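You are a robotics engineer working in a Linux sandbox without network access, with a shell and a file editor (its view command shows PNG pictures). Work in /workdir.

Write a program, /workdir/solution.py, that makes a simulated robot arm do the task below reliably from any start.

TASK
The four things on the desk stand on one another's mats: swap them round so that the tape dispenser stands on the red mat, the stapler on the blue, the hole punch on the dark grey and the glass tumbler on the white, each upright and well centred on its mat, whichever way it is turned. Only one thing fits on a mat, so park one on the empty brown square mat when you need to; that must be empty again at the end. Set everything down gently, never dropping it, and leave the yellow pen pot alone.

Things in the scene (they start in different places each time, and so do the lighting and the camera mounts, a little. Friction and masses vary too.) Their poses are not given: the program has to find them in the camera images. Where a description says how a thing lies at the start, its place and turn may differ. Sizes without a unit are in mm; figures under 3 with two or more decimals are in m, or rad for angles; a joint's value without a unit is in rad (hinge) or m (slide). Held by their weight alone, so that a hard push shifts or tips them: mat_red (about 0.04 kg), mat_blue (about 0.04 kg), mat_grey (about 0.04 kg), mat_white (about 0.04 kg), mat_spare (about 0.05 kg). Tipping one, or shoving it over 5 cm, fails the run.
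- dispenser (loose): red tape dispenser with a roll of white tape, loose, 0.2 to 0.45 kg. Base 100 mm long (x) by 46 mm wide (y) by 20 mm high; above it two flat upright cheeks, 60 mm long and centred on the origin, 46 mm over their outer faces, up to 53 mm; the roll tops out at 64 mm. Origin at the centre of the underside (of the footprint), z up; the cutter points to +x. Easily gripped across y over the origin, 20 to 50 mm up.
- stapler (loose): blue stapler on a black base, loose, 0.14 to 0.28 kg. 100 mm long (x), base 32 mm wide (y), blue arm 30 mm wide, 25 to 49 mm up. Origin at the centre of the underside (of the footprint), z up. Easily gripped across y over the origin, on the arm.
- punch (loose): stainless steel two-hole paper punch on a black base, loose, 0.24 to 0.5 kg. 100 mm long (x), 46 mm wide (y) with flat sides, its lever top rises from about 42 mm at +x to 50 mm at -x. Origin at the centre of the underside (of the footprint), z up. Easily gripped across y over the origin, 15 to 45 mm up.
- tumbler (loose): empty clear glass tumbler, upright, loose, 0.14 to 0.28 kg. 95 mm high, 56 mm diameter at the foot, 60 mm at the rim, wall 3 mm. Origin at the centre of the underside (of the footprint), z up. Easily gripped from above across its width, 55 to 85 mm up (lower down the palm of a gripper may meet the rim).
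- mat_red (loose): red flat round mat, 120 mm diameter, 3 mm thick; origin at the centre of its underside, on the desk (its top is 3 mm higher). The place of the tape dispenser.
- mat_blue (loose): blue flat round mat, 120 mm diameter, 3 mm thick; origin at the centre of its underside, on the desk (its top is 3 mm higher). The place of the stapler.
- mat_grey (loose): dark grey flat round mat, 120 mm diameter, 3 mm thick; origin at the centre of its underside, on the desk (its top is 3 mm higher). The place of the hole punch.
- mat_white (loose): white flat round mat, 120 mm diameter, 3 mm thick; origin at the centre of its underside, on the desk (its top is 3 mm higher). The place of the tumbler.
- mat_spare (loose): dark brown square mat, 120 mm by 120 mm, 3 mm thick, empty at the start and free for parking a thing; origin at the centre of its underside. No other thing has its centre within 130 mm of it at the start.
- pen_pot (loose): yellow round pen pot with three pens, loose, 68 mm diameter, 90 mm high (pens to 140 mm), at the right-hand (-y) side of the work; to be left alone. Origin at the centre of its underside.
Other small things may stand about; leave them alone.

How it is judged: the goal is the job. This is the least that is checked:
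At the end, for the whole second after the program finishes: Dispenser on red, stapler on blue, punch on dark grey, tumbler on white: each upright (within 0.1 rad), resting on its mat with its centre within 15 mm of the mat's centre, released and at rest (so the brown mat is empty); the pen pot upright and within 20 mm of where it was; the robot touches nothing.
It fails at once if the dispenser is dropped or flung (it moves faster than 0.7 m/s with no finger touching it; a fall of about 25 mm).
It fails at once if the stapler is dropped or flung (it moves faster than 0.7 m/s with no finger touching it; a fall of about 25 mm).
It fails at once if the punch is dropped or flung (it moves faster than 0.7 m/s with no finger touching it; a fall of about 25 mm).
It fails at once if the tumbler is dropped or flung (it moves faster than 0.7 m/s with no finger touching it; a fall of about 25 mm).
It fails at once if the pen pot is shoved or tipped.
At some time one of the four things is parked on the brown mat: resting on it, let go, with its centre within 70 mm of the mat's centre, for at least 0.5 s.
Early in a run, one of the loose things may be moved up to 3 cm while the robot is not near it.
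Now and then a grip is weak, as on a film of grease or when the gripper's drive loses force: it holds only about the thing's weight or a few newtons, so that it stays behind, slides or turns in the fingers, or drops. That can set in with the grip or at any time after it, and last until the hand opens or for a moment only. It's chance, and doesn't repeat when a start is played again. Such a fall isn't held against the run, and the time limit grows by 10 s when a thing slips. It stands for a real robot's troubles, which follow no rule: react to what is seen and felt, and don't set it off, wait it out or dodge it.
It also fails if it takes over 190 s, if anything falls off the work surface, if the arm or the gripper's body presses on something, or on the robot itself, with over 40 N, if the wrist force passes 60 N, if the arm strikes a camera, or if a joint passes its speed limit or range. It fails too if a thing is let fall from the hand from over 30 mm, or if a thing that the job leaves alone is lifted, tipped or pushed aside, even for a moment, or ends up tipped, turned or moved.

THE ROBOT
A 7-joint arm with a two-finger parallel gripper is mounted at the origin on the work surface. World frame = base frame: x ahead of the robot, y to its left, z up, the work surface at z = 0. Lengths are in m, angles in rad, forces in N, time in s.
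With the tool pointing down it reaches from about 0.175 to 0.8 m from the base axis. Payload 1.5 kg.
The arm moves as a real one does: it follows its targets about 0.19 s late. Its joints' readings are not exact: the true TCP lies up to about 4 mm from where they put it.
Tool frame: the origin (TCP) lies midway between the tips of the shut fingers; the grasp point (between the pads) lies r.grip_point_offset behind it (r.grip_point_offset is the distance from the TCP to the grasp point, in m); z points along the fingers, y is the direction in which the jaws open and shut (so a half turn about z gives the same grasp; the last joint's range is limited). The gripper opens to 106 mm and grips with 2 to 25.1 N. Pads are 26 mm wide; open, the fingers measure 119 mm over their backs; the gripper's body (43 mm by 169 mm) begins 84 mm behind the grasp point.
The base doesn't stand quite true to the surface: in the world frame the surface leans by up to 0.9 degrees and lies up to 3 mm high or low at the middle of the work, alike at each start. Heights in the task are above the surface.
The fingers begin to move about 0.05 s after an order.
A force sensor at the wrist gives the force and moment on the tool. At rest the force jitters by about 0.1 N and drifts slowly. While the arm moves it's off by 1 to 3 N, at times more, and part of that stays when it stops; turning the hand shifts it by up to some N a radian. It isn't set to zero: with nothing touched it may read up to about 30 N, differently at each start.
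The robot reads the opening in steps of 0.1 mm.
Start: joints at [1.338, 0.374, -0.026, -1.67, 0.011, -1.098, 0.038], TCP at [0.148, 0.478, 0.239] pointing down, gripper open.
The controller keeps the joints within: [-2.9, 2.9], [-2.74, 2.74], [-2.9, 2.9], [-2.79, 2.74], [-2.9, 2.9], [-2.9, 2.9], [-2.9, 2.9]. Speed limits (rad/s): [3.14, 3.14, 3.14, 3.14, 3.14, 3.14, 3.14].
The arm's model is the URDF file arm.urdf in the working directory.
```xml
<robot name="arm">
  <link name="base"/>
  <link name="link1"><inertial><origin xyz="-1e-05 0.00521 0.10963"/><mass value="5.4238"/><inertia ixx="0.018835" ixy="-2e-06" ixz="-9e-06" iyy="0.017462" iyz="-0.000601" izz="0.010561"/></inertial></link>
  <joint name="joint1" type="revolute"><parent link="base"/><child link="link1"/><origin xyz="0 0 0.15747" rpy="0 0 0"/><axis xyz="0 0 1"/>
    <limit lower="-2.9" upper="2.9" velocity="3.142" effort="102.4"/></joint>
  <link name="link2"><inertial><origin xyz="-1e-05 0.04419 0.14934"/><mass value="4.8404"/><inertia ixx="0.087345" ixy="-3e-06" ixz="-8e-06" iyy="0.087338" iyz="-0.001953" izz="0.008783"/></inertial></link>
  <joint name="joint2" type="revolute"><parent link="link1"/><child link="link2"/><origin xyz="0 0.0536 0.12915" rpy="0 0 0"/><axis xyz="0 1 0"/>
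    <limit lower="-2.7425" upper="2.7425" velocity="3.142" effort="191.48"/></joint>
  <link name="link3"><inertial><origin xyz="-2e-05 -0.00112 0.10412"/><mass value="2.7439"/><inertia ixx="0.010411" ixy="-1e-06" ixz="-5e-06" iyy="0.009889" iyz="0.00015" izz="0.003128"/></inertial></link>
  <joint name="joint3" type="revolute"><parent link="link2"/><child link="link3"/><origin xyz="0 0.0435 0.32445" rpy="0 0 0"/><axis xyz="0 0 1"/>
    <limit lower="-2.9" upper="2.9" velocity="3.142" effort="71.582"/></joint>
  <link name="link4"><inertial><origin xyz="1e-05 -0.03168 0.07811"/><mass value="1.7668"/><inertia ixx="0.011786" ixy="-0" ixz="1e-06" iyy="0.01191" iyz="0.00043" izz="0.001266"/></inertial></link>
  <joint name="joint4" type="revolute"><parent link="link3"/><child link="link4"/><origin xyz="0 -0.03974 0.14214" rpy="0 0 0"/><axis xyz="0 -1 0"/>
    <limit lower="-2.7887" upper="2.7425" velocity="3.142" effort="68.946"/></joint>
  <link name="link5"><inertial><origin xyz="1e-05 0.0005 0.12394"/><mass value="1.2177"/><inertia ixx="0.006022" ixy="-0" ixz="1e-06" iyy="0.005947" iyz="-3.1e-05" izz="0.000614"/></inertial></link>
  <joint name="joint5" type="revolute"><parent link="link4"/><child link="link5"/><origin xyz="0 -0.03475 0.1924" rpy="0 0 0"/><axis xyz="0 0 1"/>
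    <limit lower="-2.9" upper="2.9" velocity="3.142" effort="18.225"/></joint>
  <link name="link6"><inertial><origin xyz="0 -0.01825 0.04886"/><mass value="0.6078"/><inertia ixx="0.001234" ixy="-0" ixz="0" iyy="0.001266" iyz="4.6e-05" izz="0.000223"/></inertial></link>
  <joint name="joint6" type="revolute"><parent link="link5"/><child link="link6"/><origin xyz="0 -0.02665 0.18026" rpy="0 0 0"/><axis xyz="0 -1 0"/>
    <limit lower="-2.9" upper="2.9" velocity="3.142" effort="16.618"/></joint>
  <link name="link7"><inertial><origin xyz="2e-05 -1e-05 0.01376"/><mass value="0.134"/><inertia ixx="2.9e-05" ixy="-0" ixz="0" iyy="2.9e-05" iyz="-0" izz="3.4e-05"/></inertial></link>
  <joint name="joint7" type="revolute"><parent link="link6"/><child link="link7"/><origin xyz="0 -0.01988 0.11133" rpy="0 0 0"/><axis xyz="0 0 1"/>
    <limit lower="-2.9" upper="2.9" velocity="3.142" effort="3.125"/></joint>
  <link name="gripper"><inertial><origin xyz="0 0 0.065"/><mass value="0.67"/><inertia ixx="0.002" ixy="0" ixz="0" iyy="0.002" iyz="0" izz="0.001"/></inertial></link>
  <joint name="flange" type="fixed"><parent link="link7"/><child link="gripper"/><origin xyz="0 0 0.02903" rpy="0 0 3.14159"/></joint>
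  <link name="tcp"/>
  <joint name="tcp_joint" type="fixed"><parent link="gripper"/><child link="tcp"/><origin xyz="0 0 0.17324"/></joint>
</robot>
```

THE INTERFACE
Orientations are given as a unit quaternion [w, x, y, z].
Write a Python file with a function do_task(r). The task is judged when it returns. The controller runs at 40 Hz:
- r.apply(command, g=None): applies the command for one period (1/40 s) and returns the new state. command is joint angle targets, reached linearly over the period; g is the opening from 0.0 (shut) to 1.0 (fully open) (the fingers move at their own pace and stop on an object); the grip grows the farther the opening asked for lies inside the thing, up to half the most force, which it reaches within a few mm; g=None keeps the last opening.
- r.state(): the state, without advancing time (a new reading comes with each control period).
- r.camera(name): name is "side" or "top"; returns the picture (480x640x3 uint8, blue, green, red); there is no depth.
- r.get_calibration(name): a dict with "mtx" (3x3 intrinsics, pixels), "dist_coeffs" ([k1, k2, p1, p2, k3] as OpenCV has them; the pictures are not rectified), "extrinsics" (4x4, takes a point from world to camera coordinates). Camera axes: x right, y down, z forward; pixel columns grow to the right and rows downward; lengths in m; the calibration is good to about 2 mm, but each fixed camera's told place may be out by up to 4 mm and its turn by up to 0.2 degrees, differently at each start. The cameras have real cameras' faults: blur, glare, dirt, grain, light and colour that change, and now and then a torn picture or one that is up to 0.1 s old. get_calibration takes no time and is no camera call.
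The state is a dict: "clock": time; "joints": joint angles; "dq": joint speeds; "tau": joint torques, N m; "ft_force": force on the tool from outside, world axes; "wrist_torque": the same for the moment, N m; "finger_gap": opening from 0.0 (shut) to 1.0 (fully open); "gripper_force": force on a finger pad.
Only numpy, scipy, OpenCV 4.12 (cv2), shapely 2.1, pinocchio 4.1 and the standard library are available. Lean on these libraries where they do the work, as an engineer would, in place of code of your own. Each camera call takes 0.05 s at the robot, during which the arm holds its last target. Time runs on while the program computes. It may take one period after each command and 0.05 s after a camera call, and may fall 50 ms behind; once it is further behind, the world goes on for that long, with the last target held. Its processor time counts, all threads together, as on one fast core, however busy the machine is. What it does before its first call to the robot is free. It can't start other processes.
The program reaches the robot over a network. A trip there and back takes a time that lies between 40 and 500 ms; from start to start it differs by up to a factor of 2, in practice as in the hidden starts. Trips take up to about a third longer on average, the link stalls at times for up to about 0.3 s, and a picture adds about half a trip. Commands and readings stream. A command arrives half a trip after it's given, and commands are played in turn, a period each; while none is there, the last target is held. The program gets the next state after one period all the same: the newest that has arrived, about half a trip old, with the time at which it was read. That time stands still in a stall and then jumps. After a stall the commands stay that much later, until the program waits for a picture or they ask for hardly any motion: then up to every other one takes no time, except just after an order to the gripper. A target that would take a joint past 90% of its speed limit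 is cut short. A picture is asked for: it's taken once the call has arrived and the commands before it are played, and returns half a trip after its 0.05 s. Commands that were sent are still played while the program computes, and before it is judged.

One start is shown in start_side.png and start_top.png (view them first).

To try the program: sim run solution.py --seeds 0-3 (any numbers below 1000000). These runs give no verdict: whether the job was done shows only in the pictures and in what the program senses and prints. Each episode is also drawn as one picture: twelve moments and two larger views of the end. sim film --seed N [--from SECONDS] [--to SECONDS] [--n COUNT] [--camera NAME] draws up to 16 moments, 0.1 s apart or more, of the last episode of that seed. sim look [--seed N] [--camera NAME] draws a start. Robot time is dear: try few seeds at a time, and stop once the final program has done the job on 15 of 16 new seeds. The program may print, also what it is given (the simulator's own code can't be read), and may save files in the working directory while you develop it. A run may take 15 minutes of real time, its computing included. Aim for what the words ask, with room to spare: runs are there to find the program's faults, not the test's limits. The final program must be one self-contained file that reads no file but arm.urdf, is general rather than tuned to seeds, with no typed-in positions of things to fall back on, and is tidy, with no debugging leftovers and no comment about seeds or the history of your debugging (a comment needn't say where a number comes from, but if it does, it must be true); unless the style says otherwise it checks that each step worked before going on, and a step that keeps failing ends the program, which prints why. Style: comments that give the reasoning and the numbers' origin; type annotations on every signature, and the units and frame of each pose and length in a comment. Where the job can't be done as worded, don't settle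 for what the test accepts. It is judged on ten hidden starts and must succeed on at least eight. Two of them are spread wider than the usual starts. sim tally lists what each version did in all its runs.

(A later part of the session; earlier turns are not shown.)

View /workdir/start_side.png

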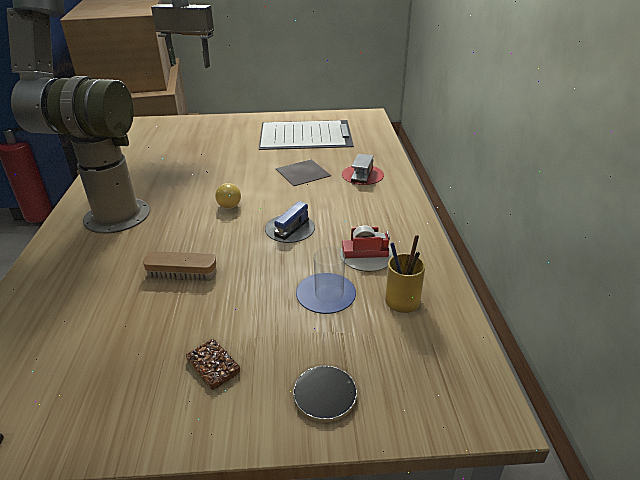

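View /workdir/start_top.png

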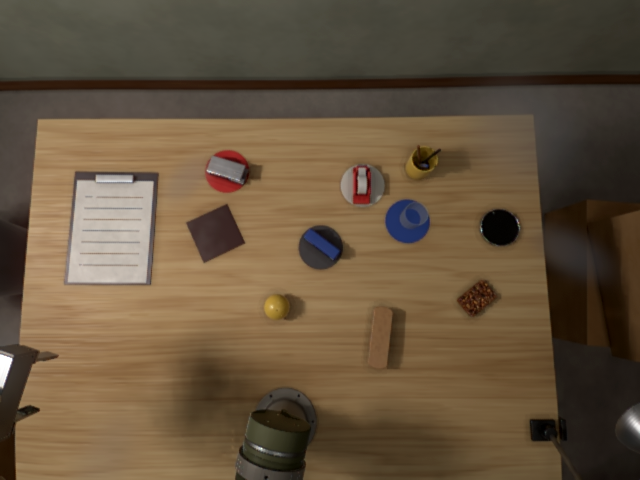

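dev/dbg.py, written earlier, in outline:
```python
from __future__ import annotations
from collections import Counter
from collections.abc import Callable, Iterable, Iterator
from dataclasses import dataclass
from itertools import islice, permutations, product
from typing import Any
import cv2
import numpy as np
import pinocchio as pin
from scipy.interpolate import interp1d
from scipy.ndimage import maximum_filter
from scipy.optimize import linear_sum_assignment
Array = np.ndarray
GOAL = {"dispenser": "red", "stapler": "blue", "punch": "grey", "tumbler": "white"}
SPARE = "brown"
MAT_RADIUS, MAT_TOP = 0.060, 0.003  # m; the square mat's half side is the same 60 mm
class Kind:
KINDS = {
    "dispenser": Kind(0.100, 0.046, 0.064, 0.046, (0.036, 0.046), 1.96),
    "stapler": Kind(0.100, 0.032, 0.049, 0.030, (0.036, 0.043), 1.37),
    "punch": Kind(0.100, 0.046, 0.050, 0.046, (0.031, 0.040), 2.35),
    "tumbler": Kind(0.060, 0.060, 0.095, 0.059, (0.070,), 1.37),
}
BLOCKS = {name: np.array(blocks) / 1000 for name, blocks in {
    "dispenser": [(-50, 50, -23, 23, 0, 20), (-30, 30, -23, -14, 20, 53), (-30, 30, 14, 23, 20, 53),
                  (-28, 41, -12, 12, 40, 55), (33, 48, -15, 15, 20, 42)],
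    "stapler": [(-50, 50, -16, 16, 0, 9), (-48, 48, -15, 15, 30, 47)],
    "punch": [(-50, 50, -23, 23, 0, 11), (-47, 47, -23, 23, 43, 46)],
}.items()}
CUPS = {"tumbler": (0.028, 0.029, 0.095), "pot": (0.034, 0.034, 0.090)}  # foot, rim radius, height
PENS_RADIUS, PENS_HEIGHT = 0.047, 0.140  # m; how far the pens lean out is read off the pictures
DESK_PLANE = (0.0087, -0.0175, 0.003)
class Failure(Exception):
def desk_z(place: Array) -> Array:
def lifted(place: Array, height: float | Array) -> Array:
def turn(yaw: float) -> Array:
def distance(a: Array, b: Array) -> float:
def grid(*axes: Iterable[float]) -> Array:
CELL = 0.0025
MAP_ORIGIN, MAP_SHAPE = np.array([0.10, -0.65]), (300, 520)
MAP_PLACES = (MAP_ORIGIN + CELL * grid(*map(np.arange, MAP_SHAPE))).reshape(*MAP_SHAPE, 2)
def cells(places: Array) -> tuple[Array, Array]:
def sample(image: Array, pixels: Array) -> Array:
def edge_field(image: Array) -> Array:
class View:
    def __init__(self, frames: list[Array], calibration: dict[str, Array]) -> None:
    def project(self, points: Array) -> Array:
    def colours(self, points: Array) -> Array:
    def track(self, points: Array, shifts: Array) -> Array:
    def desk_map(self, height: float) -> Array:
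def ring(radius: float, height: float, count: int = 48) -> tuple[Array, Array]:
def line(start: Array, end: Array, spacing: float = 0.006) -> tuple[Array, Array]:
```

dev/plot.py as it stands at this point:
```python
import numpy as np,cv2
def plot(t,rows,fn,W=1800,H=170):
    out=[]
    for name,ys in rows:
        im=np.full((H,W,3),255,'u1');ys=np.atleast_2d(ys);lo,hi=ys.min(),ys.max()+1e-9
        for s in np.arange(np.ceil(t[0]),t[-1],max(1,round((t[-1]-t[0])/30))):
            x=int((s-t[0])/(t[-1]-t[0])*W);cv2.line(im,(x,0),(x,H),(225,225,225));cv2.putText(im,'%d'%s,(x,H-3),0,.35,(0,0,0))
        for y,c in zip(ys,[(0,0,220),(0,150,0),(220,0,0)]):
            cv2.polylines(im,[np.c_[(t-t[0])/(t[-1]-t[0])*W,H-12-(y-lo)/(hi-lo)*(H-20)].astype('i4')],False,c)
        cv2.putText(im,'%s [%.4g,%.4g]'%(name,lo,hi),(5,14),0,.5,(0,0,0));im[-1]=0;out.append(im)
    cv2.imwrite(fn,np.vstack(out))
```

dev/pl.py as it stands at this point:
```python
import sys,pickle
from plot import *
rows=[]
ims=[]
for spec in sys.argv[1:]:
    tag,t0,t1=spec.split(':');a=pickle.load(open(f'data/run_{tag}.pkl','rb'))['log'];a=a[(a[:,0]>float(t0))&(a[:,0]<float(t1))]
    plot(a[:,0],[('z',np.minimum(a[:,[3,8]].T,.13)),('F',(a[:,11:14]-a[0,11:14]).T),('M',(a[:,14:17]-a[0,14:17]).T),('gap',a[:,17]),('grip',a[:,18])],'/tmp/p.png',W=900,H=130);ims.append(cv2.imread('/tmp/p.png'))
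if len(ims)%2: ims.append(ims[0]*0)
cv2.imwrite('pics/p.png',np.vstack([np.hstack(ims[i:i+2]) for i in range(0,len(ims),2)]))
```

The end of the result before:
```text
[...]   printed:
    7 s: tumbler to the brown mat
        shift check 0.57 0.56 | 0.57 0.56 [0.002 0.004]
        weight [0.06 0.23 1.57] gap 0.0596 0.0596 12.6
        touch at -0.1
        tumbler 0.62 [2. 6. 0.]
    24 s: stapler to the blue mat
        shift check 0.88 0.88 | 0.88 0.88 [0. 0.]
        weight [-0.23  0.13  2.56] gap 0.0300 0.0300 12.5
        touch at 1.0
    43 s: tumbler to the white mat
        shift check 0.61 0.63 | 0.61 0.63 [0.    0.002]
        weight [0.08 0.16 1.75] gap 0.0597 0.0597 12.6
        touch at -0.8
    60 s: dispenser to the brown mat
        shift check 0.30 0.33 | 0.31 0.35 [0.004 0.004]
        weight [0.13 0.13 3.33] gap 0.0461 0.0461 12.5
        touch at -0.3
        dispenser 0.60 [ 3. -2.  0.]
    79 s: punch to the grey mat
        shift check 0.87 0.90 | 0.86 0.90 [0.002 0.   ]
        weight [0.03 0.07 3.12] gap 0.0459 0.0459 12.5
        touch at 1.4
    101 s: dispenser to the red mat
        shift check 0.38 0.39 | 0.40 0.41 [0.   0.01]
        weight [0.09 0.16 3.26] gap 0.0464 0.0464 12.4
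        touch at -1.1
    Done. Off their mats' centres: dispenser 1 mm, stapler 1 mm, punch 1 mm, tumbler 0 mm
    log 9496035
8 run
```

```bash
cd /workdir; cat > dev/snap.py <<'E'
import sys,glob,pickle,time,numpy as np,cv2
sys.path.insert(0,'dev');import dbg as S
cv2.setNumThreads(1)
def looks(tag):
    d=pickle.load(open(f'data/run_{tag}.pkl','rb'));sn=d['snap'];out=[]
    for a,b in zip(sn,sn[1:]):
        if a[1]=='top':
            t,s=S.View([a[2]],d['cal']['top']),S.View([b[2]],d['cal']['side']);s.shift=sn[-1][3];out.append((a[0],[t,s]))
    return out
def tile(v,name,pose,h=30,k=4,c=None):
    c=v.project(S.lifted(pose if c is None else c,.03));o=(c-h).astype(int)
    im=cv2.warpAffine(v.image,np.array([[k,0,-k*o[0]],[0,k,-k*o[1]]],float),(2*h*k,2*h*k),flags=cv2.INTER_CUBIC).clip(0,255).astype('u1')
    p,_=S.outline(name,(v.eye-S.lifted(pose,.003))@S.turn(pose[2]))
    for u in (v.project(S.to_world(pose,p))-o)*k: cv2.circle(im,tuple(np.round(u).astype(int)),0,(0,255,0),-1)
    return im
if __name__=='__main__':
    rows=[]
    for spec in sys.argv[1:]:
        tag,i=spec.split(':');L=looks(tag);mats=S.find_mats(*L[0][1]);V=L[int(i)][1];row=[]
        for n,m in S.GOAL.items():
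            mp=S.follow(V,m,mats[m]).pose;f=S.find_thing(V,n,mp,.02);print(spec,n,round(f.score,2),((f.pose-mp)[:2]*1000).round(1))
            row+=[tile(v,n,f.pose,c=mp) for v in V]
        rows.append(np.hstack(row))
    cv2.imwrite('pics/fit.png',np.vstack(rows))
E
python3 dev/snap.py 9474333:4 9474333:-1 9493998:3 9493998:-1 9393207:-1 9473988:-1 9386812:-1
```

View /workdir/pics/fit.png

```text
9474333:4 dispenser 0.21 [ -6.  -11.5]
9474333:4 stapler 0.34 [1.  2.5]
9474333:4 punch 0.32 [11.5  8. ]
9474333:4 tumbler 0.65 [3. 2.]
9474333:-1 dispenser 0.48 [ 0. -1.]
9474333:-1 stapler 0.4 [ 2. -1.]
9474333:-1 punch 0.96 [0.5 1.5]
9474333:-1 tumbler 0.18 [  0.5 -17. ]
9493998:3 dispenser 0.22 [ 5. -1.]
9493998:3 stapler 0.62 [ 9.  -1.5]
9493998:3 punch 0.29 [ -8.  -12.5]
9493998:3 tumbler 0.13 [ 13.5 -13. ]
9493998:-1 dispenser 0.47 [ 1.5 -1.5]
9493998:-1 stapler 0.57 [-5.5 10.5]
9493998:-1 punch 1.06 [ 3.5 -1.5]
9493998:-1 tumbler 0.53 [-2.  -1.5]
9393207:-1 dispenser 0.52 [-3.  -0.5]
9393207:-1 stapler 0.66 [0.  2.5]
9393207:-1 punch 0.89 [-1.  -2.5]
9393207:-1 tumbler 0.72 [1. 3.]
9473988:-1 dispenser 0.38 [0.5 1.5]
9473988:-1 stapler 0.58 [1. 0.]
9473988:-1 punch 1.1 [-2. -1.]
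9473988:-1 tumbler 0.86 [ 2.5 -3. ]
9386812:-1 dispenser 0.53 [-0.5 -2. ]
9386812:-1 stapler 0.71 [ 0.5 -4.5]
9386812:-1 punch 0.9 [0. 0.]
9386812:-1 tumbler 0.75 [ 1. -2.]
```

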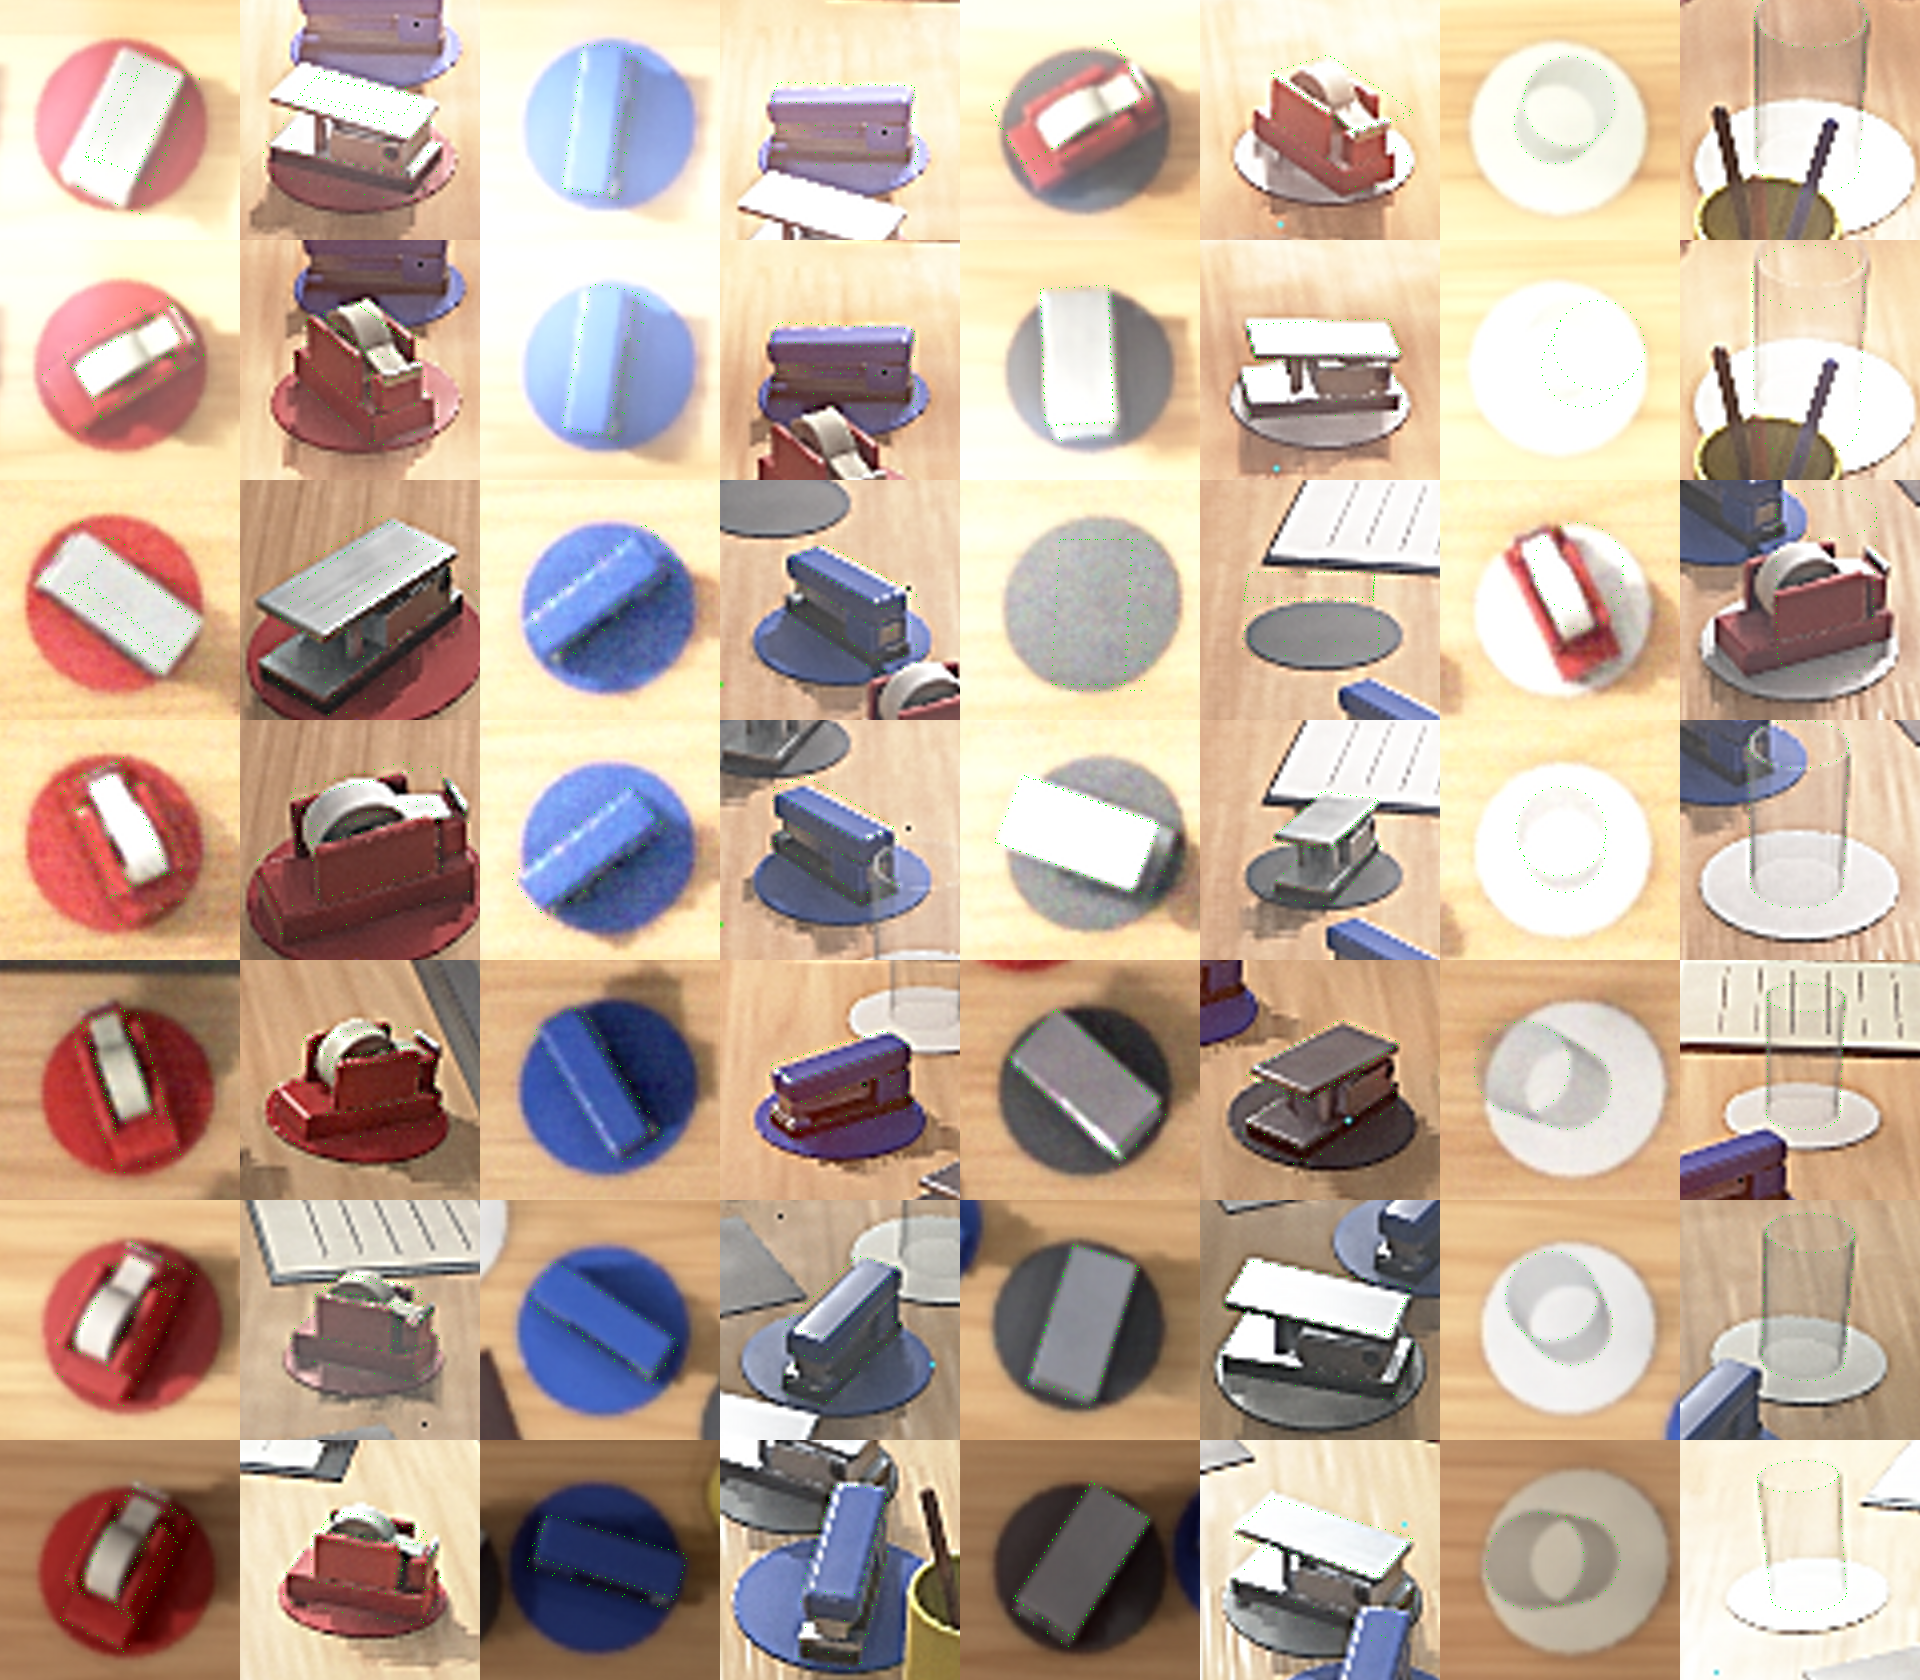

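```bash
cd /workdir; cat > dev/own.py <<'E'
from snap import *
import copy
from multiprocessing import Pool
def sub(V,B):
    o=[]
    for v,b in zip(V,B):
        v=copy.copy(v);v.edges=v.edges-b.edges;o.append(v)
    return o
def prep(tag):
    L=looks(tag);mats=S.find_mats(*L[0][1]);out=[]
    for n,m in S.GOAL.items():
        mp=mats[m];sc=[]
        for t,V in L:
            mp=S.refine(V,m,S.search(V,m,mp,.009,[0])[0].pose).pose
            E=[np.abs(S.edge_strengths(V[0],x,np.r_[mp[:2],0],np.zeros((1,2)))).mean() for x in ['tumbler']]
            col=V[0].colours(S.to_world(mp,S.grid(np.linspace(-.04,.04,15),np.linspace(-.04,.04,15),[0])[np.hypot(*S.grid(np.linspace(-.04,.04,15),np.linspace(-.04,.04,15)).T)<.045]))
            sc.append((mp,max(S.find_thing(V,x,mp,.012).score for x in S.GOAL)))
        i=int(np.argmin([s for _,s in sc][::-1][1:]));i=len(sc)-2-i
        out.append((tag,n,i,[p for p,_ in sc],[round(s,2) for _,s in sc]))
    return out
if __name__=='__main__':
    tags=[f[9:-4] for f in sorted(glob.glob('data/run_*'))]
    R=sum(Pool(4).map(prep,tags),[]);pickle.dump(R,open('data/own.pkl','wb'))
    for r in R:
        if r[1]=='stapler':print(r[:3],r[4])
E
OMP_NUM_THREADS=1 python3 dev/own.py
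cat > dev/own2.py <<'E'
from own import *
from plot import plot
R=pickle.load(open('data/own.pkl','rb'));name=sys.argv[1];ims=[]
for tag,n,i,mp,_ in R:
    if n!=name:continue
    L=looks(tag);V=L[-1][1];W=sub(V,L[i][1]);f=S.find_thing(W,n,mp[-1],.015);u=S.turn(f.pose[2])[:2,0]
    d=(f.pose-mp[-1])[:2]@u;p=f.pose-np.r_[d*u,0];xs=np.arange(-20,21.)
    P=[[S.edge_strengths(v,n,p,xs[:,None]*u/1000).mean(1) for v in X] for X in (V,W)]
    plot(xs,[(tag+' top',np.array([P[0][0],P[1][0]])),('side',np.array([P[0][1],P[1][1]]))],'/tmp/p.png',W=400,H=120)
    ims.append(np.hstack([cv2.imread('/tmp/p.png')]+[tile(v,n,f.pose,c=mp[-1]) for v in V]))
if len(ims)%2: ims.append(ims[0]*0)
cv2.imwrite('pics/fit.png',np.vstack([np.hstack(ims[i:i+2]) for i in range(0,len(ims),2)]))
E
python3 dev/own2.py stapler
```

View /workdir/pics/fit.png

```text
('8781404', 'stapler', 2) [0.79, 0.79, 0.15, 0.59, 0.6, 0.59, 0.59, 0.59]
('8862630', 'stapler', 3) [0.97, 0.97, 0.97, 0.16, 0.59, 0.59, 0.58]
('8869247', 'stapler', 4) [0.77, 0.78, 0.78, 0.78, 0.19, 0.59, 0.57]
('8872930', 'stapler', 5) [0.6, 0.62, 0.57, 0.59, 0.62, 0.17, 0.7, 0.71]
('8890326', 'stapler', 8) [0.64, 0.66, 0.65, 0.65, 0.65, 0.65, 0.65, 0.64, 0.22, 0.56]
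('9386812', 'stapler', 6) [0.88, 0.87, 0.88, 0.87, 0.87, 0.88, 0.2, 0.71]
('9392510', 'stapler', 5) [0.97, 0.98, 0.97, 0.98, 0.99, 0.14, 0.73, 0.71]
('9393207', 'stapler', 5) [0.56, 0.57, 0.59, 0.56, 0.56, 0.18, 0.66, 0.66]
('9415138', 'stapler', 8) [0.54, 0.55, 0.54, 0.54, 0.54, 0.54, 0.54, 0.56, 0.13, 0.64]
('9473988', 'stapler', 2) [0.53, 0.52, 0.18, 0.6, 0.59, 0.58, 0.58, 0.58]
('9474333', 'stapler', 3) [0.46, 0.55, 0.32, 0.2, 0.4, 0.59, 0.46, 0.4]
('9493998', 'stapler', 2) [0.6, 0.6, 0.2, 0.62, 0.61, 0.59, 0.6, 0.59, 0.59, 0.59]
('9496035', 'stapler', 2) [0.59, 0.6, 0.15, 0.73, 0.73, 0.73, 0.73, 0.73]
```

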